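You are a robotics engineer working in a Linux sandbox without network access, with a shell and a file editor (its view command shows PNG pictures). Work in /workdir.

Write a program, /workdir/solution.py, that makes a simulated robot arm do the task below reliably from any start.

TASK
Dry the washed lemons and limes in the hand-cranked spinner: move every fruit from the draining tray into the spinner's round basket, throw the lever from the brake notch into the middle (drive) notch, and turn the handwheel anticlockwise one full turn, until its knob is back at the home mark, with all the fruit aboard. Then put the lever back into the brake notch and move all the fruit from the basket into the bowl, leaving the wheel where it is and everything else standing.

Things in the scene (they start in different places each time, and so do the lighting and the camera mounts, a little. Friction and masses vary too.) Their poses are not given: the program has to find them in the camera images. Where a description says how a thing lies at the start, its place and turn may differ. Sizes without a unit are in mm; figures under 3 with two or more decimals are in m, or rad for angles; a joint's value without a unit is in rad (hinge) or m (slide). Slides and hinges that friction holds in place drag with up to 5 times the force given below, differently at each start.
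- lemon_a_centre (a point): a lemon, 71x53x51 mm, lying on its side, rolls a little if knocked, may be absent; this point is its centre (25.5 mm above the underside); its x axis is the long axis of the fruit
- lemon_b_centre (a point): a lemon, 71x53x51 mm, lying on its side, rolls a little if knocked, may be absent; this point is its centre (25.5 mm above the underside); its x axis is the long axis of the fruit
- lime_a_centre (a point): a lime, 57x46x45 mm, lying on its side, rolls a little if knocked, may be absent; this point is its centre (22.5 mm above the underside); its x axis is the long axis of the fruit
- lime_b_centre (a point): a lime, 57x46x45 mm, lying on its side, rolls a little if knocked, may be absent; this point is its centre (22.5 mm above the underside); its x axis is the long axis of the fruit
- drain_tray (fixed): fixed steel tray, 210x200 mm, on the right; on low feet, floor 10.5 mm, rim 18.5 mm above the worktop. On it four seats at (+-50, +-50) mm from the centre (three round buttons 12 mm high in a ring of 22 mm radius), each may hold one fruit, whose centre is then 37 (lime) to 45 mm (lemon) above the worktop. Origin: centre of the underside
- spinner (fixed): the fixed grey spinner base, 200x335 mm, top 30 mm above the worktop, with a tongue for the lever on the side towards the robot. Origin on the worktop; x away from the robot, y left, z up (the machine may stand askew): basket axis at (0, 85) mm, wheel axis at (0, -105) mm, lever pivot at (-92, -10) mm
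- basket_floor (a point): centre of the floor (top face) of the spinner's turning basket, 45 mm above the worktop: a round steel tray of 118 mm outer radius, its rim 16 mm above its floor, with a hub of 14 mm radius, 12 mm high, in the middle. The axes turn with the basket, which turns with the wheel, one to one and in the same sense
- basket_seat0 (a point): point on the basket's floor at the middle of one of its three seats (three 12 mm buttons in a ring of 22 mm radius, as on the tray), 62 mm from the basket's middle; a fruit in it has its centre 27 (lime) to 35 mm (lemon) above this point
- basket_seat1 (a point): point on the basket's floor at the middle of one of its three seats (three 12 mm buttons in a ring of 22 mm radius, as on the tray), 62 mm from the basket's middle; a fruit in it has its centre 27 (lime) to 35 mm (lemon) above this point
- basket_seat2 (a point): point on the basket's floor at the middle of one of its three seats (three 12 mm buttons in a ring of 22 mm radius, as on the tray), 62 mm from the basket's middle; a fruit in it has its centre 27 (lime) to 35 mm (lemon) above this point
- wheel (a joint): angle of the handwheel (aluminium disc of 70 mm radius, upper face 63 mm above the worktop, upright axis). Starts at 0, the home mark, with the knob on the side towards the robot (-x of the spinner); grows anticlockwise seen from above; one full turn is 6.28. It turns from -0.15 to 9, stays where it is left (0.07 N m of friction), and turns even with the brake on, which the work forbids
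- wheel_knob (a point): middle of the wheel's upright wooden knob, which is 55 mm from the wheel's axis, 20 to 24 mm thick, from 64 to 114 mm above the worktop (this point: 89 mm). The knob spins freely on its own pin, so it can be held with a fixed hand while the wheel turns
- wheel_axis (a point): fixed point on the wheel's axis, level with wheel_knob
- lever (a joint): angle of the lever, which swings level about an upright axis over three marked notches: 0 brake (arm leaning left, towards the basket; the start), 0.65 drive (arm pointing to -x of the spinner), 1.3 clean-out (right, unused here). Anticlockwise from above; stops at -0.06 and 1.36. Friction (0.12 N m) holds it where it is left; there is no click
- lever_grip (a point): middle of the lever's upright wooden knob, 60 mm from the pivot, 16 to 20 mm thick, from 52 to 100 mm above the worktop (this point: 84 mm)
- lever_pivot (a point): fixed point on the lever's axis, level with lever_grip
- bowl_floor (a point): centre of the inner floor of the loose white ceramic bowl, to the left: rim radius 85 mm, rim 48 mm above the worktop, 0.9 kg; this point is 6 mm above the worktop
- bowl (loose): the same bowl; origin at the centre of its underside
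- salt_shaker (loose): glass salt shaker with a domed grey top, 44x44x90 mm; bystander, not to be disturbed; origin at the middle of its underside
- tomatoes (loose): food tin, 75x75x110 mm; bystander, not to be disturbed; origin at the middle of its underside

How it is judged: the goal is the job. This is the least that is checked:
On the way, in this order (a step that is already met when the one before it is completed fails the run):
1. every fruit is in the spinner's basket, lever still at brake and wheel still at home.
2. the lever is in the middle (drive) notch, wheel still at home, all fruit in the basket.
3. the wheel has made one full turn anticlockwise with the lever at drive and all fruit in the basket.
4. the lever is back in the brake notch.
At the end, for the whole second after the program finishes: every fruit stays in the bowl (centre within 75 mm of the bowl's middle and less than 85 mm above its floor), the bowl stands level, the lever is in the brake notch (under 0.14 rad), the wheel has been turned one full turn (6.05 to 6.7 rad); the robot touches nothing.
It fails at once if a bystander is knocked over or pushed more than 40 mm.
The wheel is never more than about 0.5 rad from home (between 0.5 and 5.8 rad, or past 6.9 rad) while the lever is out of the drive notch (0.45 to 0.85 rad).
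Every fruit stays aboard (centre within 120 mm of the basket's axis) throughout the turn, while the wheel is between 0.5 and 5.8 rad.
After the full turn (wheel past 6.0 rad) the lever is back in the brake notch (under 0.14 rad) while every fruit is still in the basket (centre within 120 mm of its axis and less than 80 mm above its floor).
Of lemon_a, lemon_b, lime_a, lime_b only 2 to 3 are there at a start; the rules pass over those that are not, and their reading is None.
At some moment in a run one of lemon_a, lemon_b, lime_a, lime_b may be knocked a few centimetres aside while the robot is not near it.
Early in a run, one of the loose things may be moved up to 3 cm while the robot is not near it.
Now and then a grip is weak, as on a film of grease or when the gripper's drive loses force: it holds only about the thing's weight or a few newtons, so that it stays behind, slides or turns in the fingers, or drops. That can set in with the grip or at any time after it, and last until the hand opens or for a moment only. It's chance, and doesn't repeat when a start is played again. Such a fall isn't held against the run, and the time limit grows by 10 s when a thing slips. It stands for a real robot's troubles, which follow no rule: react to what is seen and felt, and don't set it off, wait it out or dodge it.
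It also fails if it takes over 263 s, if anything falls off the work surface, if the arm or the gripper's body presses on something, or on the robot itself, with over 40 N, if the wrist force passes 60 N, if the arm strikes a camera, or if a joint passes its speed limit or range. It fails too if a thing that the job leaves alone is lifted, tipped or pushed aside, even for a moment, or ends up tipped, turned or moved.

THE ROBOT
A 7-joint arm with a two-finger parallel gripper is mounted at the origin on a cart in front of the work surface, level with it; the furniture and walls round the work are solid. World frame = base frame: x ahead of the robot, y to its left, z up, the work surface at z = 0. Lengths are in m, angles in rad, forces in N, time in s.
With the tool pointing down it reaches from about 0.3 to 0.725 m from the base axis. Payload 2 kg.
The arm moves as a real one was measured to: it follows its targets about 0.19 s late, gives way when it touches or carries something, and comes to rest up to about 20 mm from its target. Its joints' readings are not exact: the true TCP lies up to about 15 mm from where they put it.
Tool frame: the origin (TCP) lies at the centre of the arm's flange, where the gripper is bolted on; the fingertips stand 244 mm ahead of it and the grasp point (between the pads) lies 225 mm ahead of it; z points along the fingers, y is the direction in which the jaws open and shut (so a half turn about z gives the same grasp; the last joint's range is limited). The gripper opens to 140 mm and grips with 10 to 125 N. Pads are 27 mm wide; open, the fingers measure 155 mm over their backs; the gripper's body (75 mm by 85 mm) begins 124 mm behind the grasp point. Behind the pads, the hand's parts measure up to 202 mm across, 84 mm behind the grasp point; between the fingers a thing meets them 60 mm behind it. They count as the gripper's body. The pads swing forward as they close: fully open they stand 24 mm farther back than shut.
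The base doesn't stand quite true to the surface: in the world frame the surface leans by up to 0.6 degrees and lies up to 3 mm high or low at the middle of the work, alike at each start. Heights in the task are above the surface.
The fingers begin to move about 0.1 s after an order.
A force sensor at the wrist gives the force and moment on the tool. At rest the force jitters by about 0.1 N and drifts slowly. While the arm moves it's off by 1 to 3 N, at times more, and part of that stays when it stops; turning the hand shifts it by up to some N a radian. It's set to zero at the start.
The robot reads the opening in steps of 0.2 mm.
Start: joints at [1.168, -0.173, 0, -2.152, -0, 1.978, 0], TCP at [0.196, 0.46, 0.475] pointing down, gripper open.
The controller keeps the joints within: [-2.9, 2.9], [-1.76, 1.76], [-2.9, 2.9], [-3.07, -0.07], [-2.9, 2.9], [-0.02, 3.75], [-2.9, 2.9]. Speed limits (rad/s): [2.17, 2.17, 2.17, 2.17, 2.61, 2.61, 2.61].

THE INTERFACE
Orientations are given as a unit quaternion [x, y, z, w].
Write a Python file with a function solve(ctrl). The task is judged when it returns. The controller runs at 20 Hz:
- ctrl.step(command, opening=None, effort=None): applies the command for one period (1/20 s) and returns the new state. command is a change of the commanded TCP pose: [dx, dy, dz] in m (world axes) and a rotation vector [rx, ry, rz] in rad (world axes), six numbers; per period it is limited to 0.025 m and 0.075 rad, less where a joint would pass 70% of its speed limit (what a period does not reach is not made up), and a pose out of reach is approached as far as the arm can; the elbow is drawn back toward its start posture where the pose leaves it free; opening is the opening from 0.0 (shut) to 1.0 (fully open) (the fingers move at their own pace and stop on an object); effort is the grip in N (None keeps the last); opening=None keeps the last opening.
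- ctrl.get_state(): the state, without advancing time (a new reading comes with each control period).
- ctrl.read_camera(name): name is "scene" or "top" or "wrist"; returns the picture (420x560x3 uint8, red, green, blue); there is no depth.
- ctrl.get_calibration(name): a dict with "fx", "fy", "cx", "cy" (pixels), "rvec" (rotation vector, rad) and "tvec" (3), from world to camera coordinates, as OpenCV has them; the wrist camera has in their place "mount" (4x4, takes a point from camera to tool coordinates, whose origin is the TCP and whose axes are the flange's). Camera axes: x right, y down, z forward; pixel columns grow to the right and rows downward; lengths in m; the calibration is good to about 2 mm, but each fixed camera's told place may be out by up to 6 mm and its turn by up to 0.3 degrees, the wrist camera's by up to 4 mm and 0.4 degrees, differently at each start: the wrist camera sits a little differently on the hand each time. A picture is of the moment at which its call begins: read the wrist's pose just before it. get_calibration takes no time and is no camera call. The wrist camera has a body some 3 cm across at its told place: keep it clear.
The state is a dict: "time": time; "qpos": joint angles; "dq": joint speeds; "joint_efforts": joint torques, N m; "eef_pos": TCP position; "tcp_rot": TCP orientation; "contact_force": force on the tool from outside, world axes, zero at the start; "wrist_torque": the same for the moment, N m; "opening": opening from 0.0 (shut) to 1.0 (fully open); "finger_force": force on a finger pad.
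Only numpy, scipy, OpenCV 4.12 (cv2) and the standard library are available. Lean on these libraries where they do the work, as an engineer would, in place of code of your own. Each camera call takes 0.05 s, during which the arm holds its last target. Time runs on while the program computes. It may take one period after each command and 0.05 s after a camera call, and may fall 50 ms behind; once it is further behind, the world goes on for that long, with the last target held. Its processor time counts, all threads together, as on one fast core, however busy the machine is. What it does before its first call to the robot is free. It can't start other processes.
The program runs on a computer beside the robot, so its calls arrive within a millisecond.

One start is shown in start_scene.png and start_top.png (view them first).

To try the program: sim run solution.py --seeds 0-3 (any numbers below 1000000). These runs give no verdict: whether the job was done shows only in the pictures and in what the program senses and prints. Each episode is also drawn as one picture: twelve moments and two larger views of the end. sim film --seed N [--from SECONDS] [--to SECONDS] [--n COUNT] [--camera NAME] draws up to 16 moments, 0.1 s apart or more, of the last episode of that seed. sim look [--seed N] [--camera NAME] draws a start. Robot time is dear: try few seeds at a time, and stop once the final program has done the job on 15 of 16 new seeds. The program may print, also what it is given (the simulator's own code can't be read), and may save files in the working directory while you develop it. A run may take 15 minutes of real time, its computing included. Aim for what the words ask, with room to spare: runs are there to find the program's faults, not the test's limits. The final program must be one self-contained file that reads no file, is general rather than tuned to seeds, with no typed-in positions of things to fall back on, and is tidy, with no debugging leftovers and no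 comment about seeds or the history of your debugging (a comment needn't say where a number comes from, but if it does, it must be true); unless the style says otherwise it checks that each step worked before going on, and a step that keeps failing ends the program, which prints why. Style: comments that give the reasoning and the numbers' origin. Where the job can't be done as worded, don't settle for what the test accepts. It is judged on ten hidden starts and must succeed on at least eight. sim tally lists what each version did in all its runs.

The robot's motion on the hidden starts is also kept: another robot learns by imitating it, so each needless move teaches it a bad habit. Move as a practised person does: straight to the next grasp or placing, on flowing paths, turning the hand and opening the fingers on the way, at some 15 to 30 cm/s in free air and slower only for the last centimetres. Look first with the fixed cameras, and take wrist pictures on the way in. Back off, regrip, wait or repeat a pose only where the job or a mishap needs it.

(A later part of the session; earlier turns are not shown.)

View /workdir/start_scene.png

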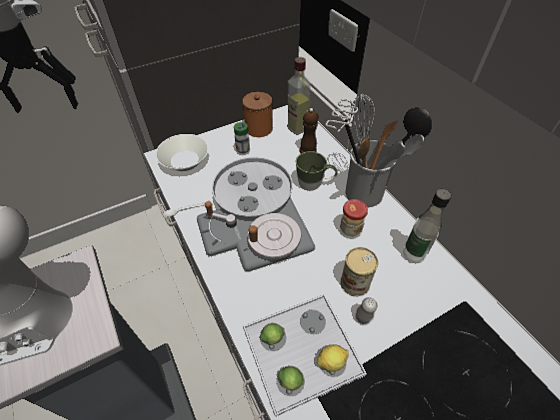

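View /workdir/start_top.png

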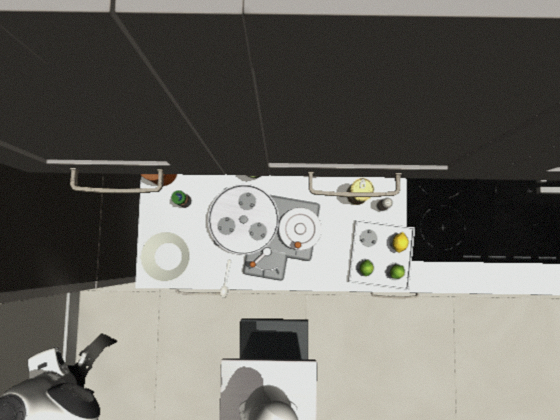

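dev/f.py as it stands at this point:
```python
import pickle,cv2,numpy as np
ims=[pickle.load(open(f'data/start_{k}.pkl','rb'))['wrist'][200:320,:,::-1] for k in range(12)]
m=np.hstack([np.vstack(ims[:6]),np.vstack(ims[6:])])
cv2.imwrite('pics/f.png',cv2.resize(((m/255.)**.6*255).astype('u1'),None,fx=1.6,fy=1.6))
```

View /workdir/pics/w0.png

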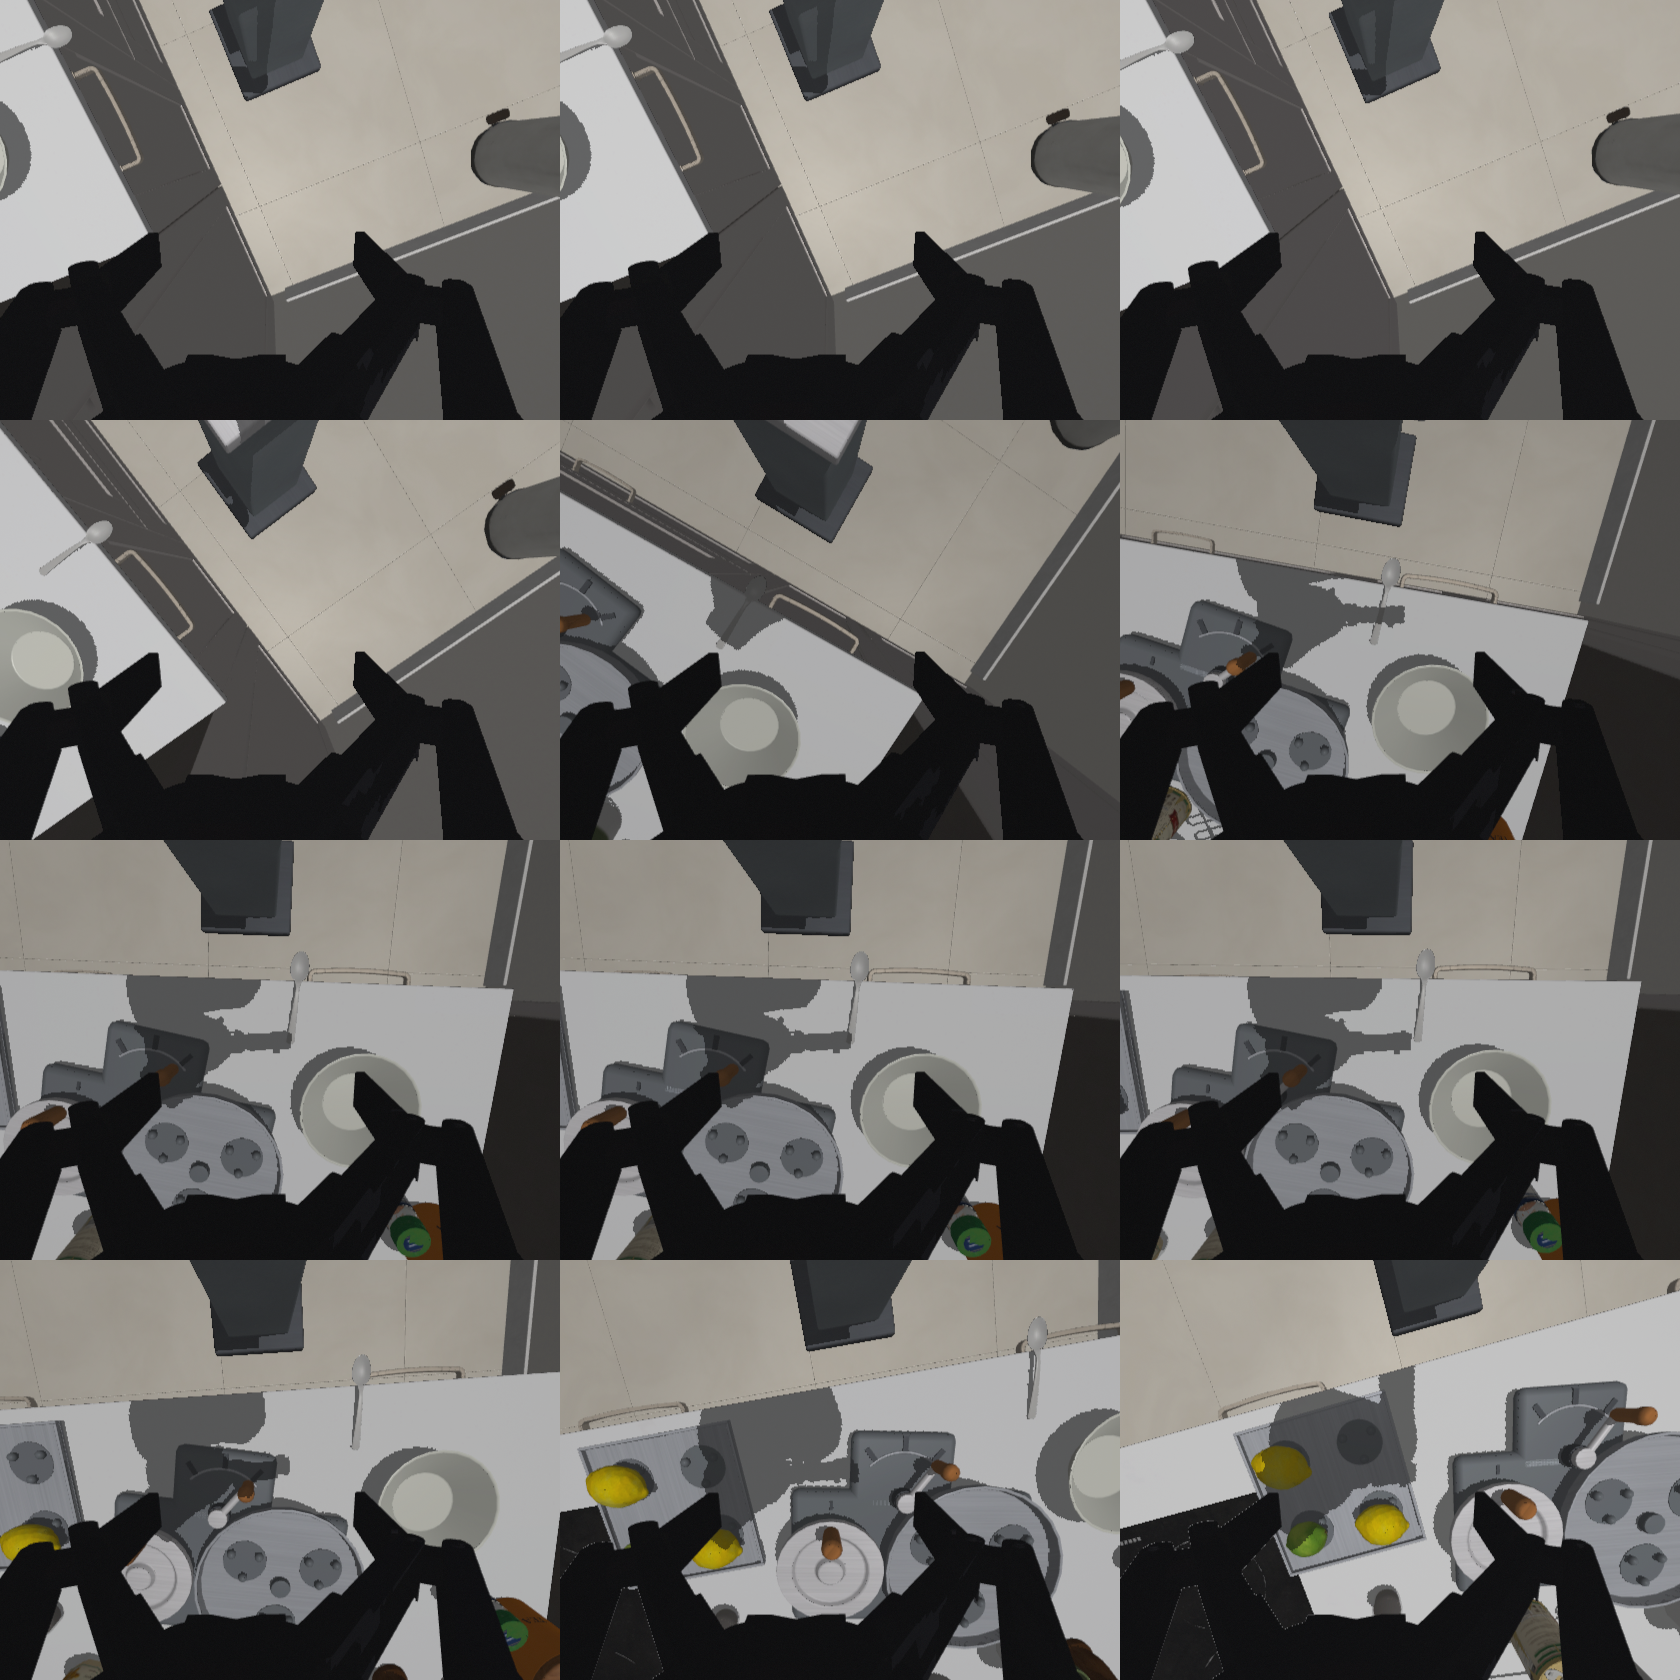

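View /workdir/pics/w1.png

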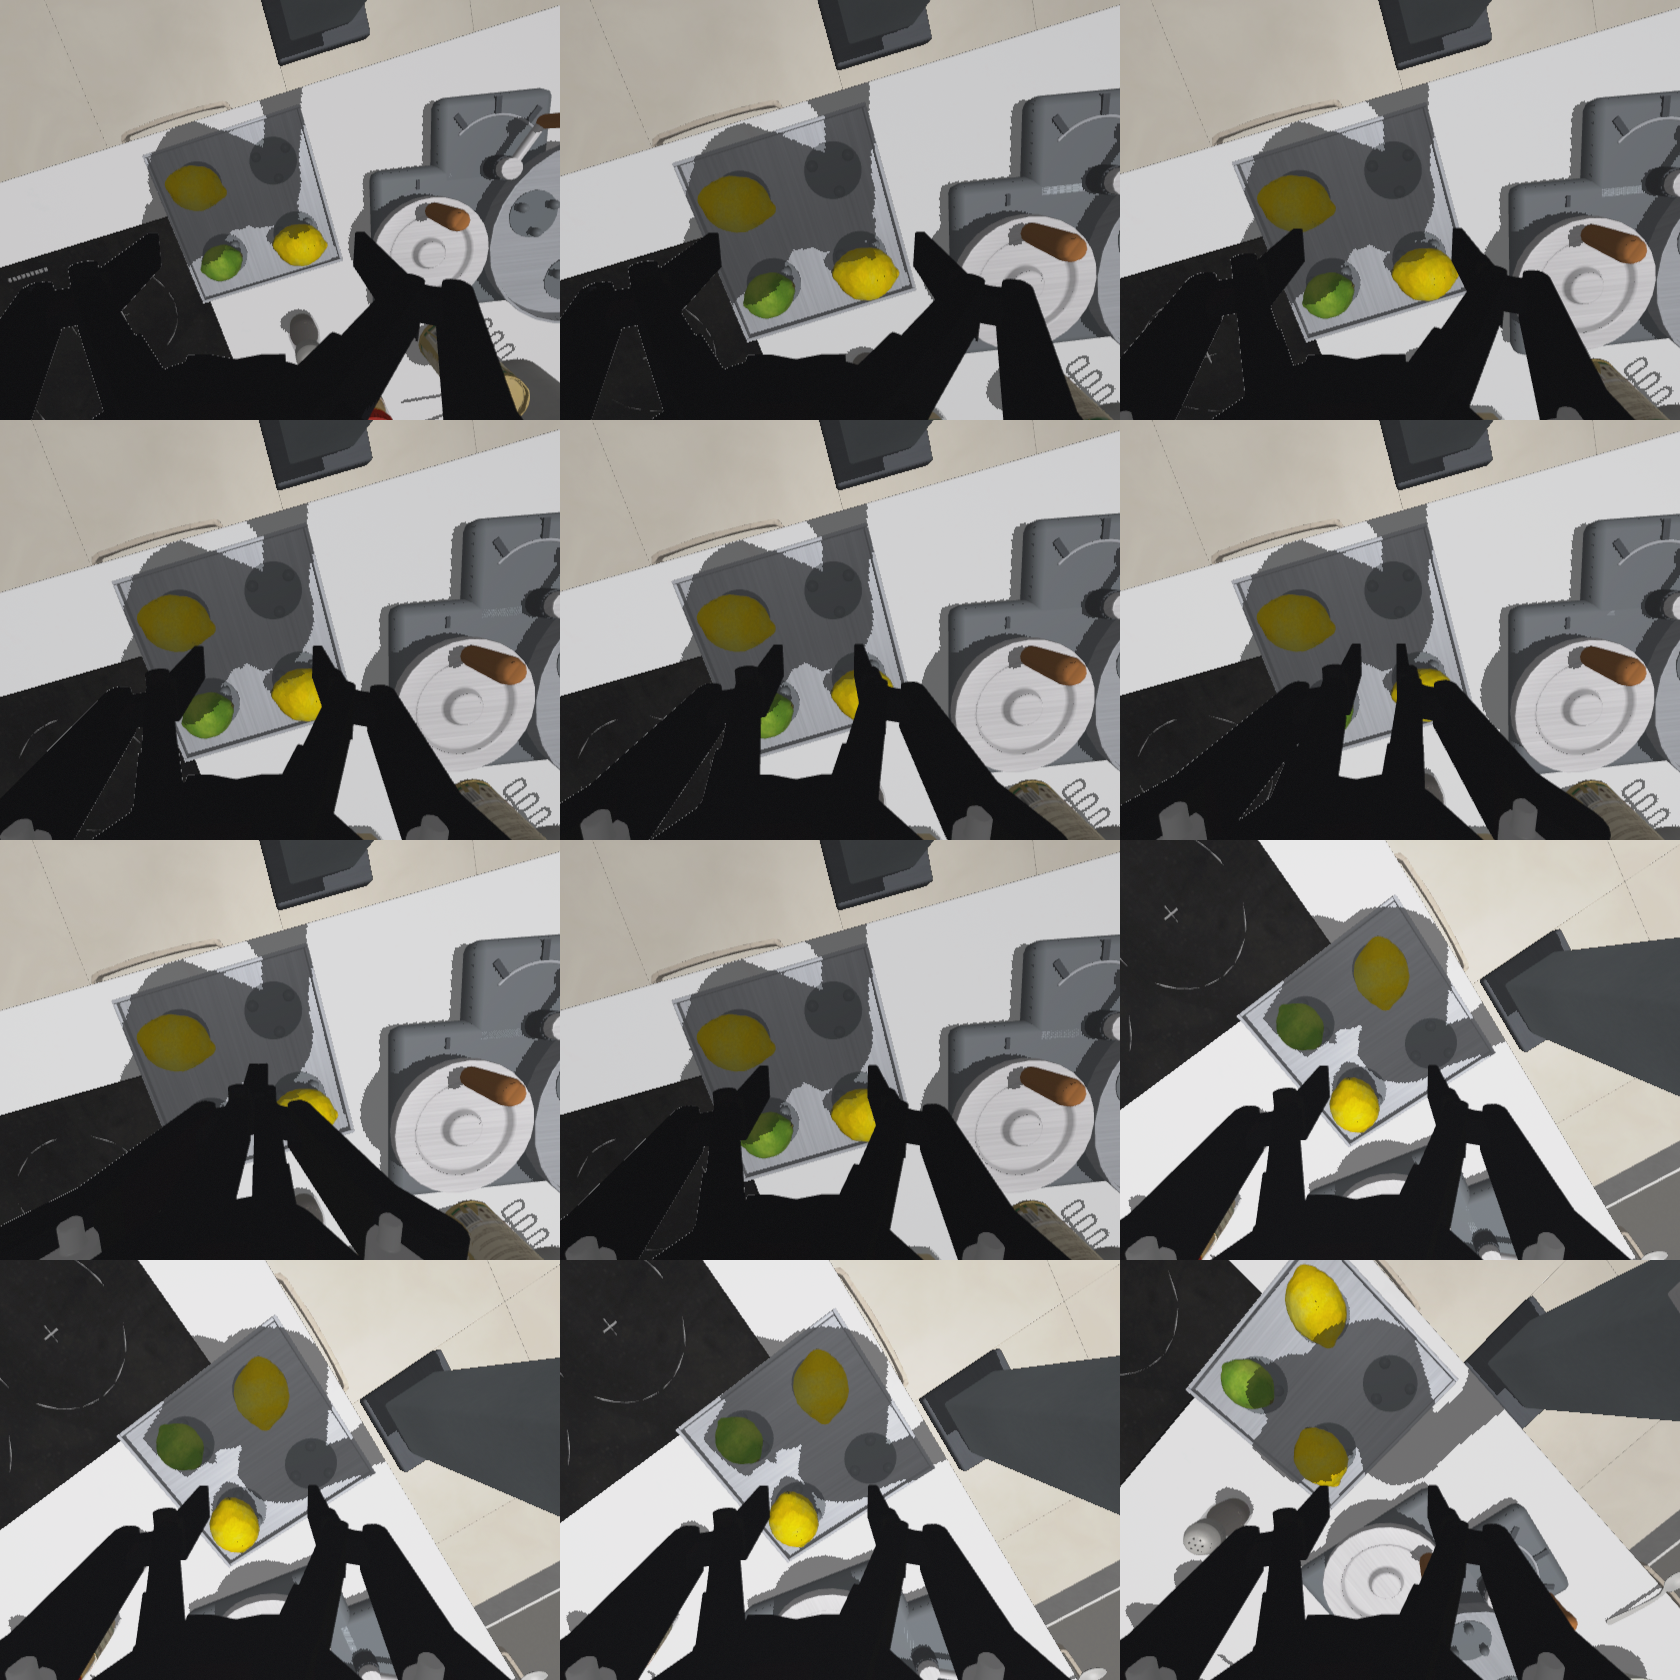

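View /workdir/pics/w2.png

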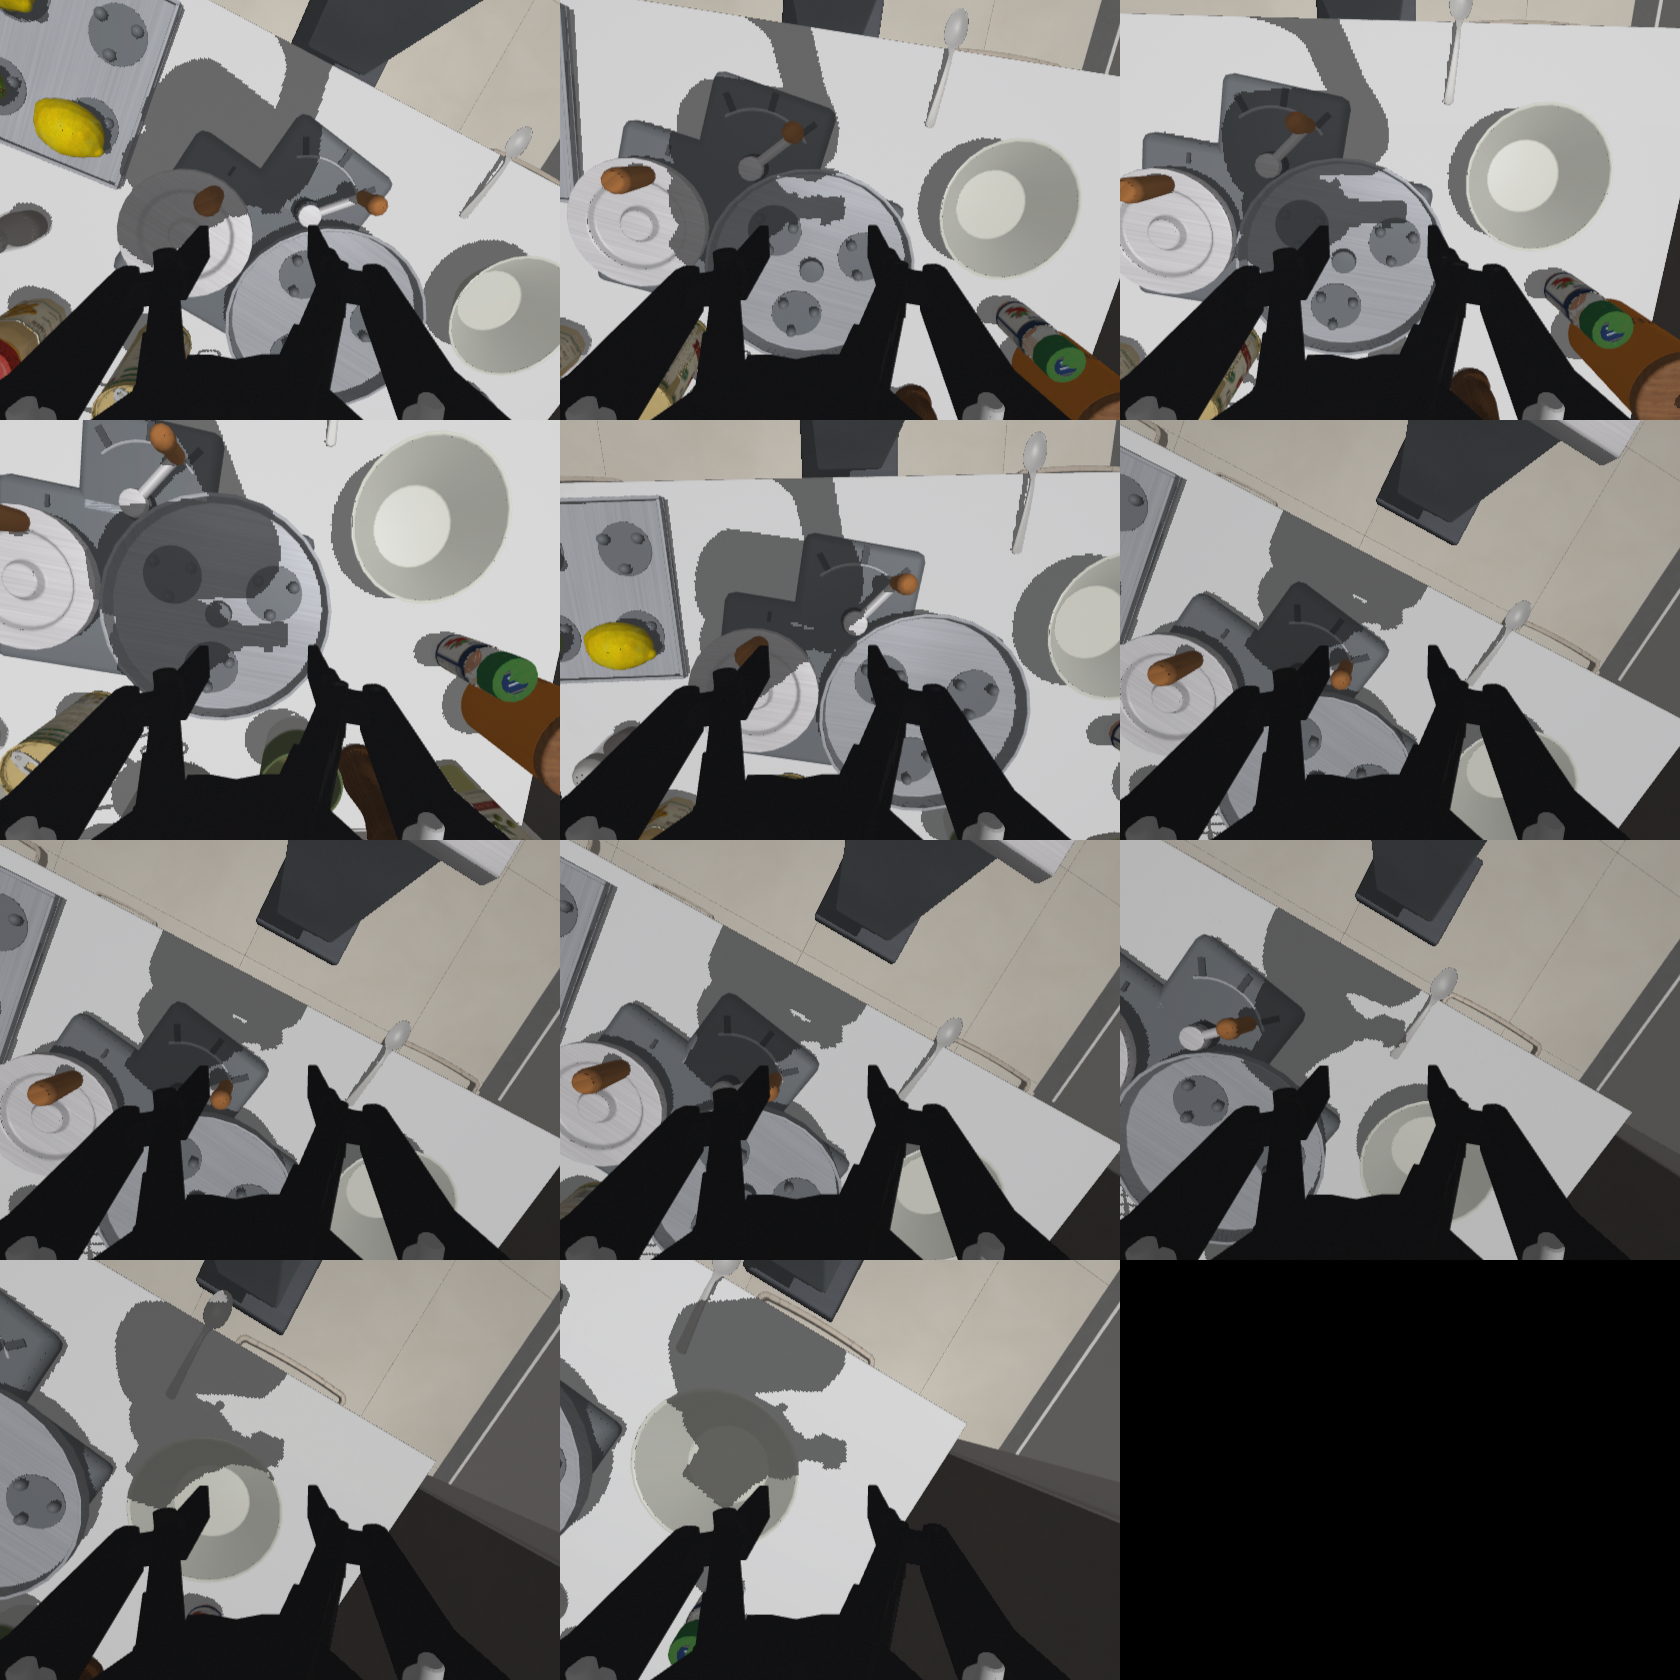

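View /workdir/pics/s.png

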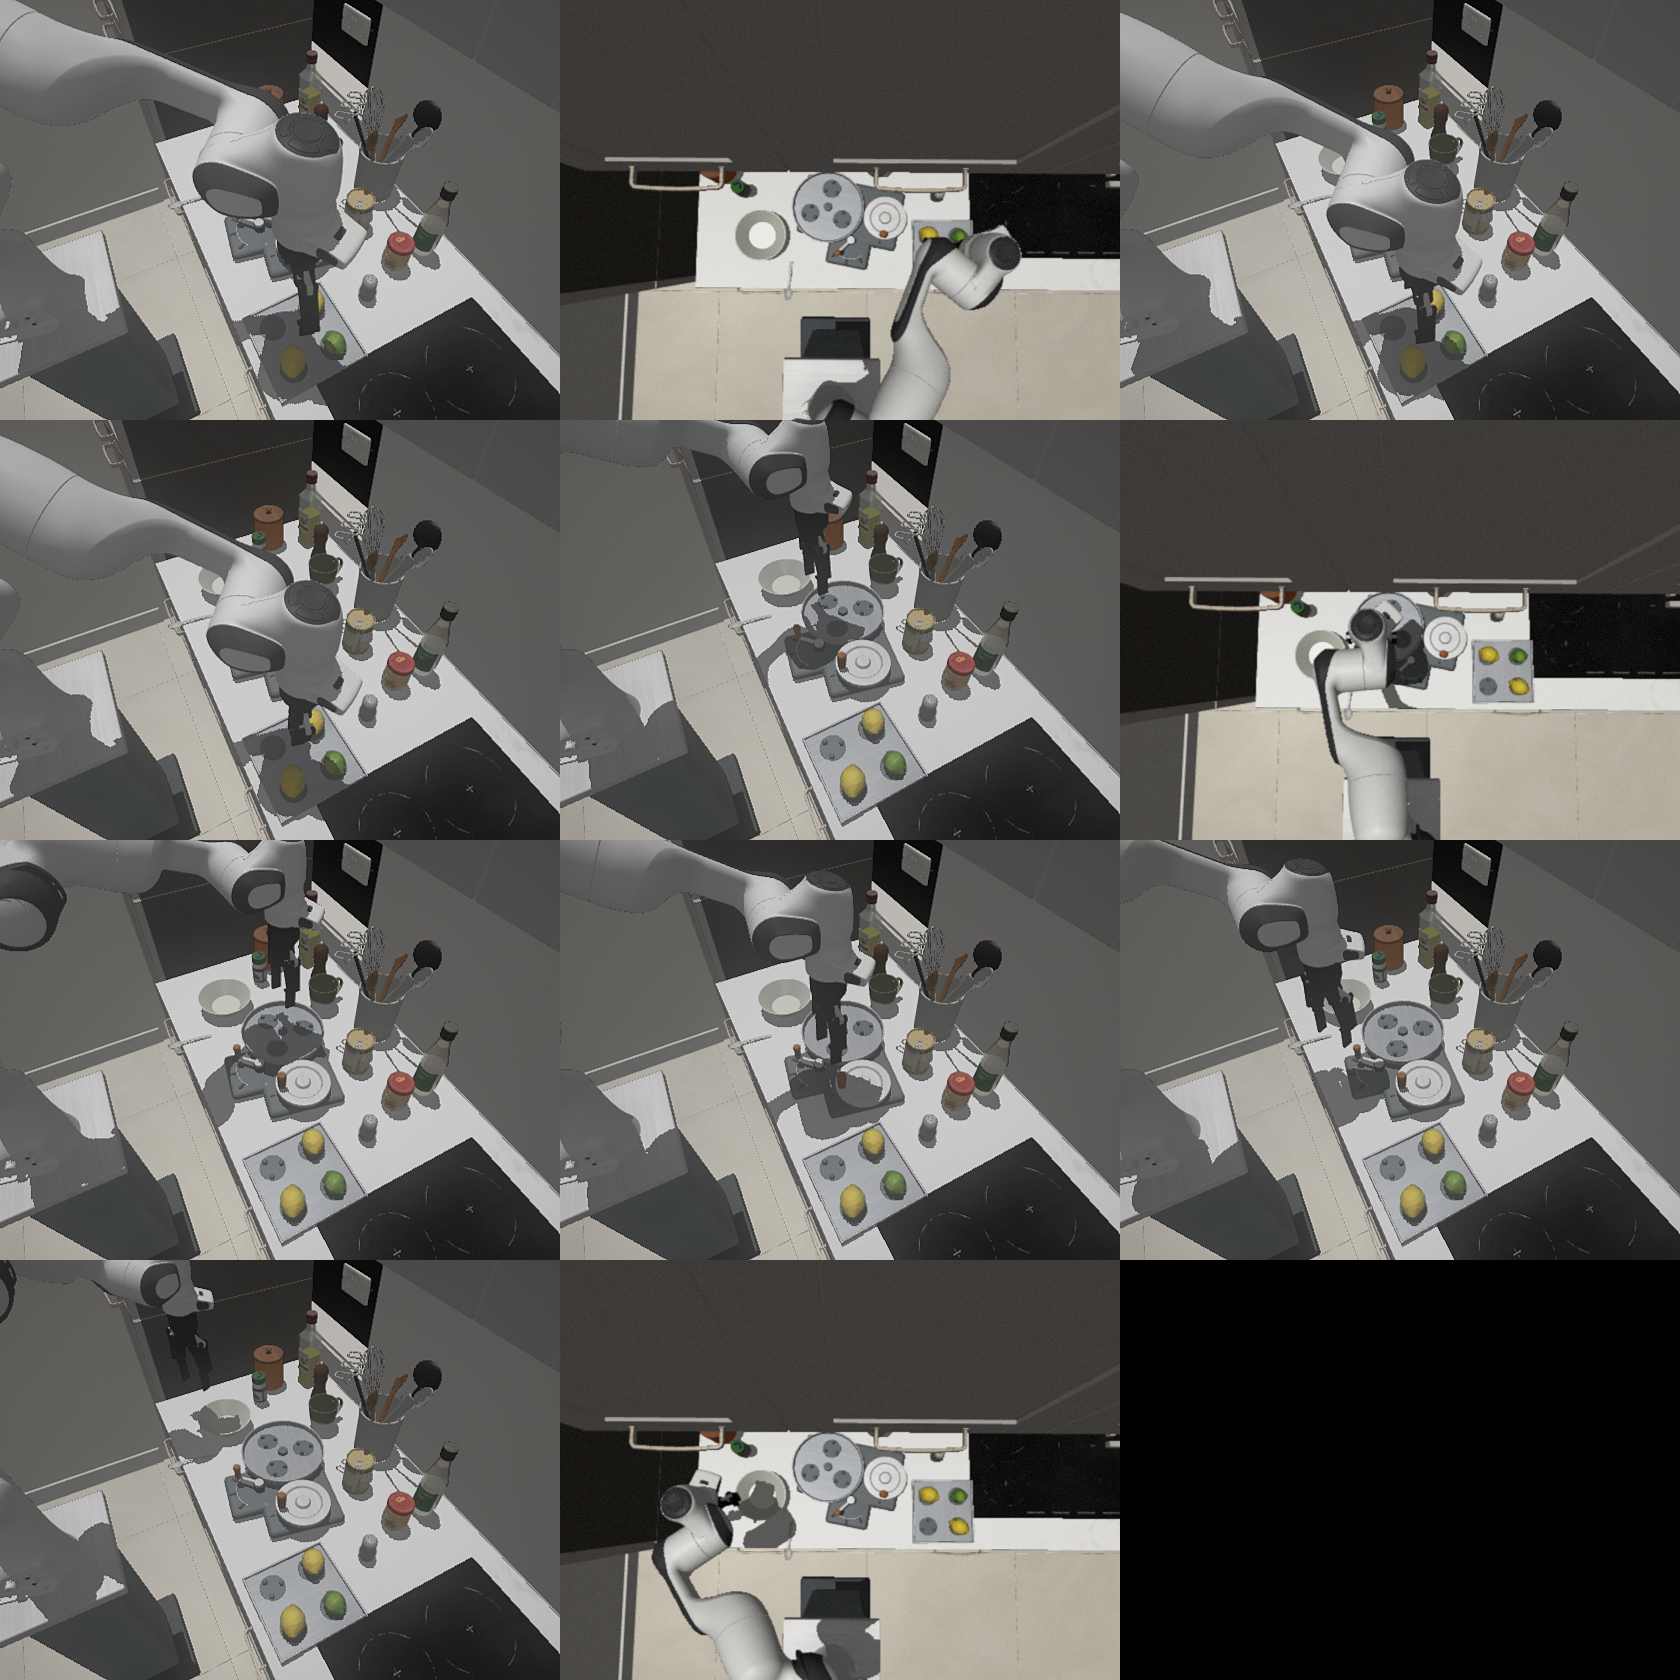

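```bash
cd /workdir; cat > dev/p2.py <<'E'
import pickle,cv2,numpy as np
log,pics,cal=pickle.load(open('data/probe_0.pkl','rb'))
w=[im[:,:,::-1] for c,t,s,im in pics if c=='wrist']
a=cv2.resize(w[28][100:400,100:500],None,fx=2.4,fy=2.4,interpolation=cv2.INTER_CUBIC)
b=cv2.resize(w[27][0:300,0:400],None,fx=2.4,fy=2.4,interpolation=cv2.INTER_CUBIC)
c=cv2.resize(w[13][80:380,160:560],None,fx=2.4,fy=2.4,interpolation=cv2.INTER_CUBIC)
d=cv2.resize(w[11][80:380,160:560],None,fx=2.4,fy=2.4,interpolation=cv2.INTER_CUBIC)
cv2.imwrite('pics/z.png',np.vstack([np.hstack([a,b]),np.hstack([c,d])]))
# lag model
t=np.array([s['time'] for *_,s in log]);P=np.array([l[0] for l in log]);M=np.array([l[3]['eef_pos'] for l in log])
tt=np.arange(t[0],t[-1],.05); idx=np.searchsorted(t,tt+1e-6)-1
C=P[idx]
for dl in (0,1,2,3):
  for al in (.15,.2,.25,.3,.35,.4,.5,.7):
    y=C[0].copy();Y=[]
    for i in range(len(C)):
        y=y+al*(C[max(i-dl,0)]-y);Y.append(y)
    Y=np.array(Y)[np.round((t-t[0])/.05).astype(int).clip(0,len(C)-1)]
    print(dl,al,(np.sqrt(((Y-M)**2).mean(0))*1e3).round(1))
# FK
def fk(q):
    T=np.eye(4)
    for a,d,al,th in zip([0,0,0,.0825,-.0825,0,.088],[.333,0,.316,0,.384,0,.107],np.pi/2*np.array([0,-1,1,1,-1,1,1]),q):
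        ca,sa,ct,st=np.cos(al),np.sin(al),np.cos(th),np.sin(th)
        T=T@np.array([[ct,-st,0,a],[st*ca,ct*ca,-sa,-d*sa],[st*sa,ct*sa,ca,d*ca],[0,0,0,1]])
    return T
from scipy.spatial.transform import Rotation as Ro
for l in log[::100]:
    s=l[3];T=fk(s['qpos']);print((T[:3,3]-s['eef_pos']).round(5),(Ro.from_matrix(T[:3,:3]).inv()*Ro.from_quat(s['tcp_rot'])).as_rotvec().round(4),s['qpos'].round(2))
E
python3 dev/p2.py
```

View /workdir/pics/z.png

```text
0 0.15 [5.3 8.7 4.7]
0 0.2 [5.2 4.4 4.7]
0 0.25 [6.2 6.1 4.8]
0 0.3 [7.1 8.6 4.9]
0 0.35 [ 7.9 10.6  5. ]
0 0.4 [ 8.5 12.2  5.2]
0 0.5 [ 9.5 14.5  5.3]
0 0.7 [10.6 17.2  5.6]
1 0.15 [ 6.2 12.3  4.8]
1 0.2 [4.9 5.9 4.6]
1 0.25 [5.1 3.5 4.6]
1 0.3 [5.7 4.5 4.7]
1 0.35 [6.3 6.1 4.8]
1 0.4 [6.9 7.6 4.9]
1 0.5 [7.7 9.8 5. ]
1 0.7 [ 8.7 12.3  5.2]
2 0.15 [ 7.5 16.4  5. ]
2 0.2 [5.5 9.6 4.7]
2 0.25 [4.9 5.5 4.6]
2 0.3 [5.  3.3 4.6]
2 0.35 [5.2 2.9 4.6]
2 0.4 [5.6 3.6 4.7]
2 0.5 [6.2 5.4 4.7]
2 0.7 [7.  7.8 4.9]
3 0.15 [ 9.2 20.6  5.2]
3 0.2 [ 6.8 13.8  4.8]
3 0.25 [5.7 9.6 4.7]
3 0.3 [5.1 6.7 4.6]
3 0.35 [5.  4.8 4.6]
3 0.4 [5.  3.5 4.6]
3 0.5 [5.2 2.6 4.6]
3 0.7 [5.7 3.7 4.7]
[-0.e+00 -0.e+00 -3.e-05] [ 0.  0. -0.] [ 1.17 -0.17  0.   -2.15 -0.    1.98 -0.  ]
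[-0.e+00  0.e+00 -3.e-05] [ 0.  0. -0.] [ 0.07 -0.12 -0.39 -2.2  -0.05  2.08 -0.1 ]
[-0.e+00  0.e+00 -3.e-05] [0. 0. 0.] [-0.53  0.3  -0.1  -1.9   0.05  2.18 -0.36]
[-0.e+00  0.e+00 -3.e-05] [0. 0. 0.] [-0.59  0.3  -0.04 -1.9   0.03  2.18 -0.36]
[ 0.e+00  0.e+00 -3.e-05] [0. 0. 0.] [-0.61  0.29 -0.02 -1.9   0.03  2.18 -0.35]
[ 0.e+00  0.e+00 -3.e-05] [-0.  0.  0.] [-0.7   0.26  0.08 -1.88 -0.01  2.15 -1.56]
[ 0.e+00  0.e+00 -3.e-05] [ 0. -0.  0.] [-0.02  0.26  0.11 -1.83 -0.02  2.11  0.1 ]
[-0.e+00 -0.e+00 -3.e-05] [ 0.  0. -0.] [-0.04 -0.19  0.04 -2.4  -0.    2.19 -0.46]
```

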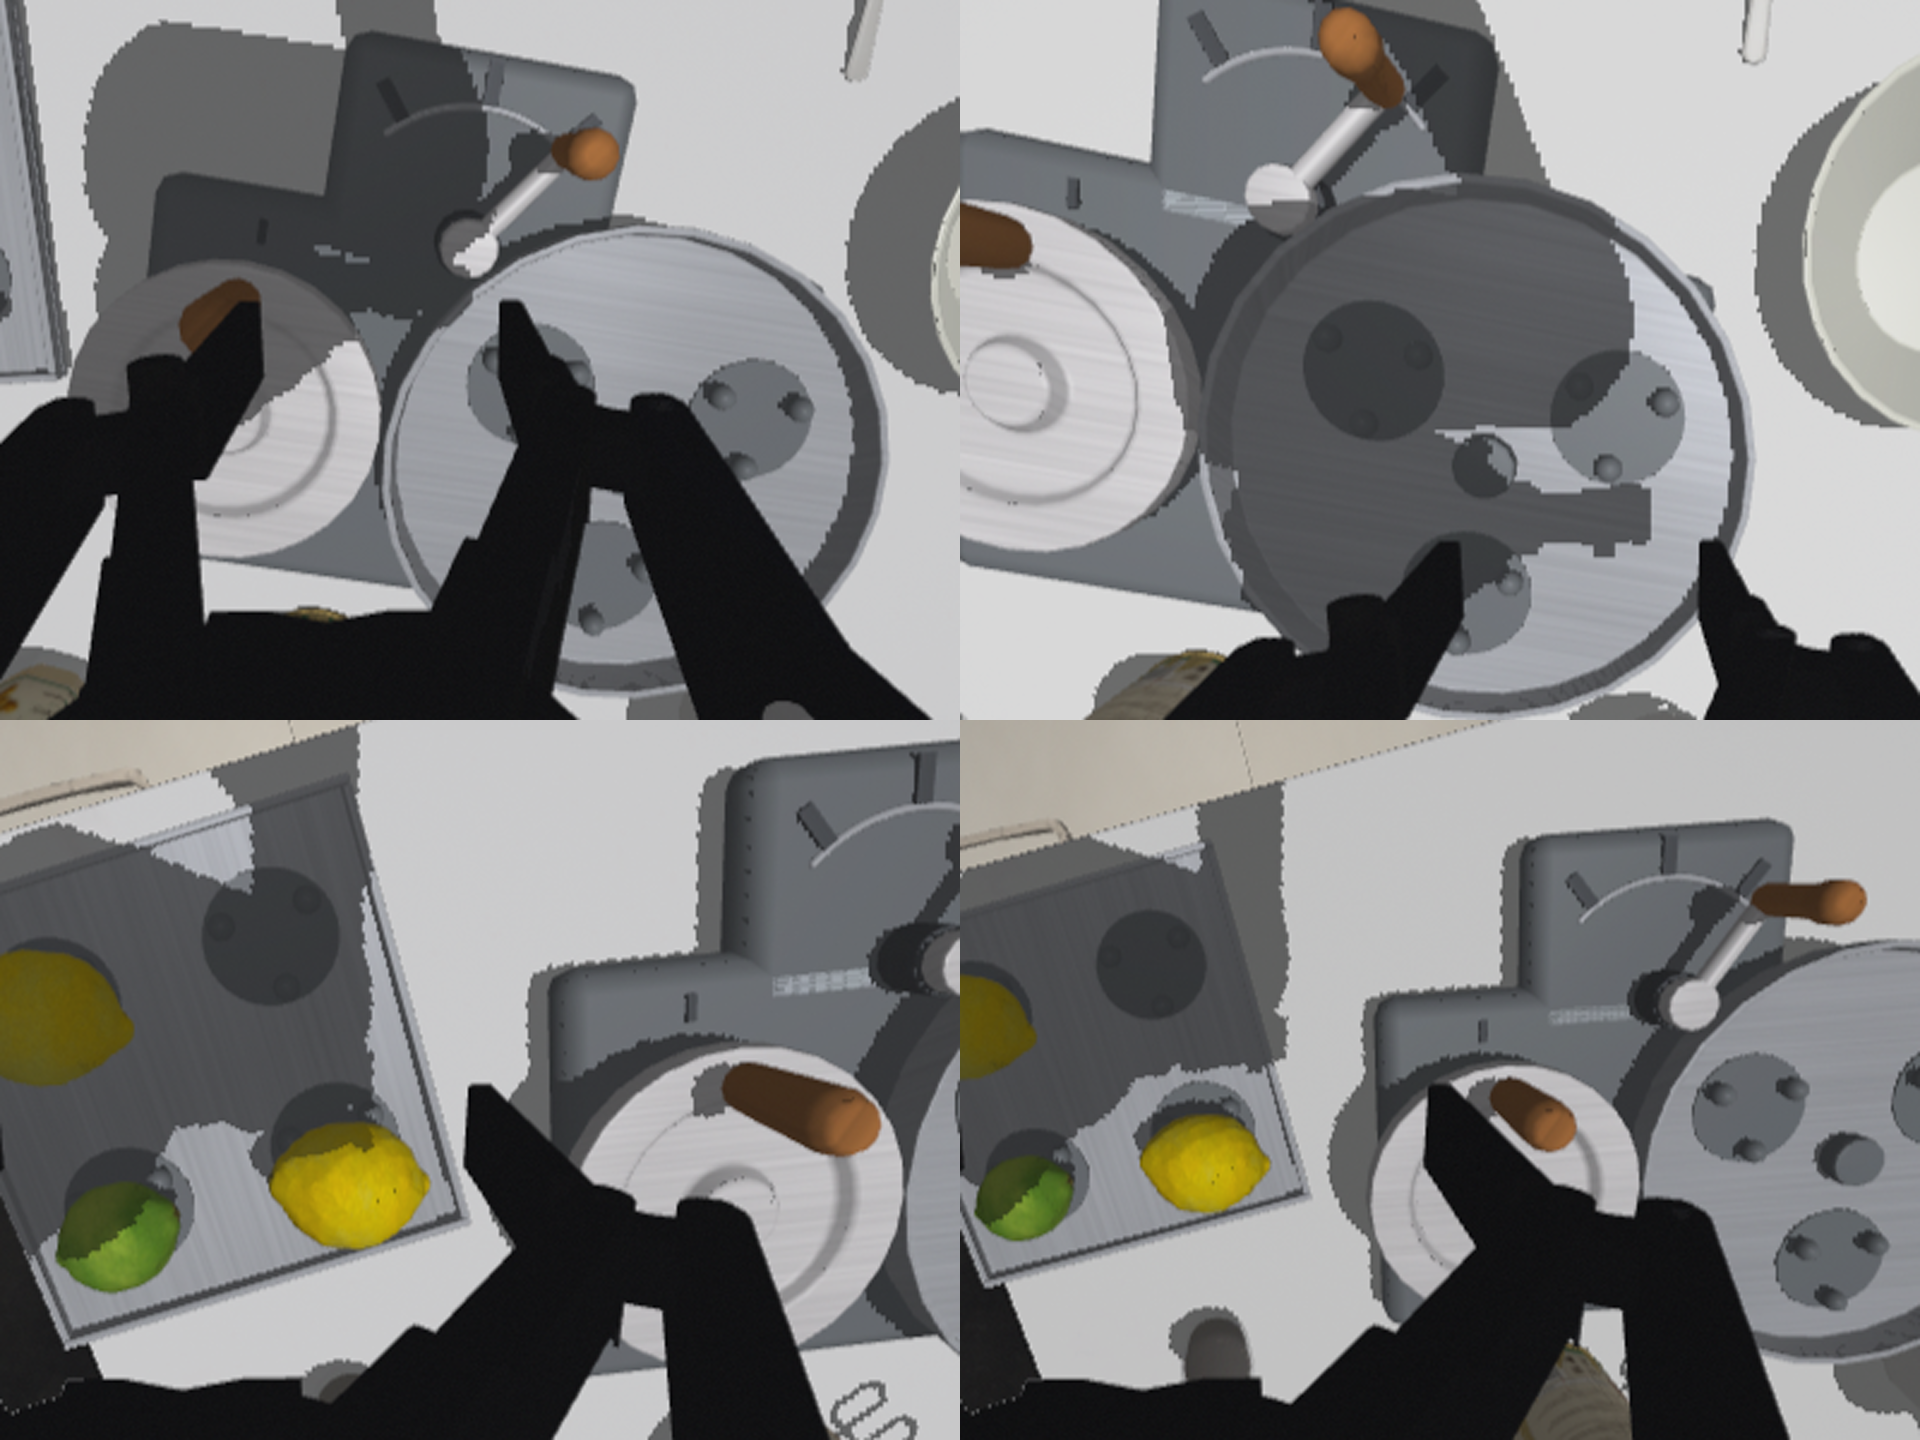

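```bash
cd /workdir; cat > dev/v.py <<'E'
import pickle,cv2,numpy as np
from scipy.spatial.transform import Rotation as Ro
from scipy.optimize import least_squares
np.set_printoptions(precision=1,suppress=True,linewidth=200)
class View:
    def __init__(s,im,cal,T=None):
        s.im=im;s.f=np.array([cal['fx'],cal['fy']]);s.c=np.array([cal['cx'],cal['cy']])
        if T is None: s.R=cv2.Rodrigues(cal['rvec'])[0].T; s.o=-s.R@cal['tvec']
        else: s.R=T[:3,:3];s.o=T[:3,3]
        s.g=cv2.GaussianBlur(np.log(cv2.cvtColor(im,cv2.COLOR_RGB2GRAY).astype('f4')+10),(0,0),.7)
    def project(s,P):
        Q=(P-s.o)@s.R; return Q[...,:2]/Q[...,2:]*s.f+s.c
    def plan(s,z,x1,y1,n,m,res,im=None):
        X,Y=np.meshgrid(x1-res*np.arange(n),y1-res*np.arange(m),indexing='ij')
        return samp(s.im if im is None else im,s.project(np.stack([X,Y,X*0+z],-1)))
def samp(im,uv): return cv2.remap(im,uv.astype('f4'),None,cv2.INTER_LINEAR)
def edges(v,P,Tn,L):
    uv=v.project(P);t=v.project(P+1e-3*Tn)-uv;t/=np.linalg.norm(t,axis=1,keepdims=True)
    n=np.c_[-t[:,1],t[:,0]]
    k=np.arange(-L-1,L+1.01,.5)
    pr=samp(v.g,uv[:,None]+k[None,:,None]*n[:,None]); g=pr[:,2:]-pr[:,:-2];k=k[1:-1]
    i=(g*np.exp(-.5*(k/L)**2))[:,1:-1].argmax(1)+1;r=np.arange(len(P))
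    a,b,c=g[r,i-1],g[r,i],g[r,i+1]
    ok=(b>.04)&(b>=a)&(b>=c)&(uv>3).all(1)&(uv<[556,416]).all(1)
    d=k[i]+.25*(a-c)/np.minimum(a-2*b+c,-1e-6)
    return uv+d[:,None]*n,n,ok
def circ(c,r,n,sign=1):
    a=np.arange(n)*2*np.pi/n
    return np.c_[np.cos(a),np.sin(a),a*0]*r+c,sign*np.c_[-np.sin(a),np.cos(a),a*0]
def pose(s):
    T=np.eye(4);T[:3,:3]=Ro.from_quat(s['tcp_rot']).as_matrix();T[:3,3]=s['eef_pos'];return T
def seg(a,b,n):
    a,b=np.array(a),np.array(b);return a+np.linspace(.15,.85,n)[:,None]*(b-a),np.tile((b-a)/np.linalg.norm(b-a),(n,1))
def fingers(tip=.220,hw=.0135,w=.070,th=.0075):
    P=[];T=[]
    for s in(1,-1):
        c=[(-hw,s*(w+th),tip-.03),(-hw,s*(w+th),tip),(-hw,s*w,tip),(hw,s*w,tip),(hw,s*w,tip-.05)]
        for a,b,n in zip(c,c[1:],(8,5,12,12)):
            p,t=seg(a,b,n);P.append(p);T.append(-s*t)
    return np.vstack(P),np.vstack(T)
def calib(im,cal,**k):
    M=cal['mount'];v=View(im,cal,M);P,Tn=fingers(**k);x=np.zeros(6)
    mv=lambda x,P:Ro.from_rotvec(x[3:]).apply(P-v.o)+v.o+x[:3]
    for L in(9,5,2):
        e,n,ok=edges(v,mv(x,P),Tn,L)
        f=lambda x:np.r_[((v.project(mv(x,P))-e)*n).sum(1)[ok]/.5,x/[.002,.002,.002,.004,.004,.004]]
        r=least_squares(f,x,loss='soft_l1',x_scale=.002);x=r.x
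    D=np.eye(4);D[:3,:3]=Ro.from_rotvec(x[3:]).as_matrix();D[:3,3]=mv(x,np.zeros(3))
    res=((v.project(mv(x,P))-e)*n).sum(1)
    return np.linalg.inv(D)@M,x,mv(x,np.array([0,0,.225]))-[0,0,.225],res,ok
if __name__=='__main__':
    A=[];RR=[]
    for k in range(16):
        d=pickle.load(open(f'data/start_{k}.pkl','rb'))
        M,x,g,res,ok=calib(d['wrist'],d['cal_wrist']);print(k,x*1e3,g*1e3,ok.sum(),res[ok].std().round(2),d['cal_wrist']['fx'],d['cal_wrist']['cx']);A.append(g);RR.append(res)
    print(np.mean(A,0)*1e3,np.std(A,0)*1e3);print(np.median(RR,0))
E
python3 dev/v.py
```

```text
0 [-2.  -0.9 -0.8 -1.8 23.  -2.2] [ 2.8 -0.7 -2.5] 56 0.53 290.5258557814479 274.4105867611829
1 [-2.7  2.4  0.3 -2.6 25.2  0.8] [ 2.5  3.  -1.6] 56 0.53 290.5258557814479 274.4105867611829
2 [ 0.3 -0.8  0.6  0.9 15.3  4.9] [ 3.3 -0.7 -0.6] 56 0.55 290.5258557814479 274.4105867611829
3 [-1.3 -1.6 -2.1 -7.6  9.8  2. ] [ 0.7  0.1 -3. ] 58 0.58 290.5258557814479 274.4105867611829
4 [-1.4 -0.4  2.5 -2.2  6.6  0.3] [-0.   0.1  2. ] 59 0.55 290.5258557814479 274.4105867611829
5 [-6.4 -0.7  1.7  1.7 18.7  3.6] [-2.6 -0.8  0.4] 53 0.62 290.5258557814479 274.4105867611829
6 [-4.2 -1.2 -2.3 -0.8 26.6  0.8] [ 1.2 -0.9 -4.3] 60 0.58 290.5258557814479 274.4105867611829
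7 [-4.2  0.9 -0.  -1.2 27.  -1.7] [ 1.4  1.  -2.1] 51 0.54 290.5258557814479 274.4105867611829
8 [-1.7  1.1 -0.7  1.1 16.4  4.8] [ 1.6  1.3 -2. ] 50 0.56 290.5258557814479 274.4105867611829
9 [-2.7 -1.6 -1.2  0.6 13.8  1.3] [ 0.1 -1.6 -2.2] 59 0.48 290.5258557814479 274.4105867611829
10 [ 0.2  1.5  1.8 -6.6 13.8 -1.8] [3.1 2.8 0.7] 55 0.53 290.5258557814479 274.4105867611829
11 [-1.4 -1.1  2.3  2.5 26.4  2.9] [ 3.9 -1.4  0.3] 62 0.54 290.5258557814479 274.4105867611829
12 [-8.   0.1 -0.8 -2.1 39.4  2.8] [-0.   0.7 -3.8] 61 0.49 290.5258557814479 274.4105867611829
13 [-2.7 -1.5 -1.4  3.9 17.   2.4] [ 0.7 -2.1 -2.7] 54 0.51 290.5258557814479 274.4105867611829
14 [-1.9 -0.8 -0.2 -0.6 21.5  1.1] [ 2.5 -0.6 -1.8] 59 0.53 290.5258557814479 274.4105867611829
15 [-4.9  3.2 -1.6 -2.9 27.   2.1] [ 0.6  3.9 -3.7] 64 0.49 290.5258557814479 274.4105867611829
[ 1.4  0.3 -1.7] [1.6 1.7 1.7]
[ 1.5  1.5  1.4  1.3  1.2  1.2  1.1  0.9  0.2  0.1  0.1  0.1  0.2  0.1  0.1 -0.1  0.  -0.   0.1  0.  -0.1 -0.2 -0.  -0.1 -0.1  1.   1.   1.   1.1  1.   0.8  0.8  0.8  0.6  0.5  0.4  0.3  1.8  1.7
  1.6  1.4  1.3  1.3  1.   1.1  0.2  0.1  0.1  0.1  0.2 -0.1 -0.  -0.  -0.  -0.  -0.1 -0.1 -0.1 -0.1 -0.  -0.  -0.2  0.8  0.9  0.8  0.7  0.7  0.6  0.6  0.5  0.4  0.4  0.3  0.4]
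```

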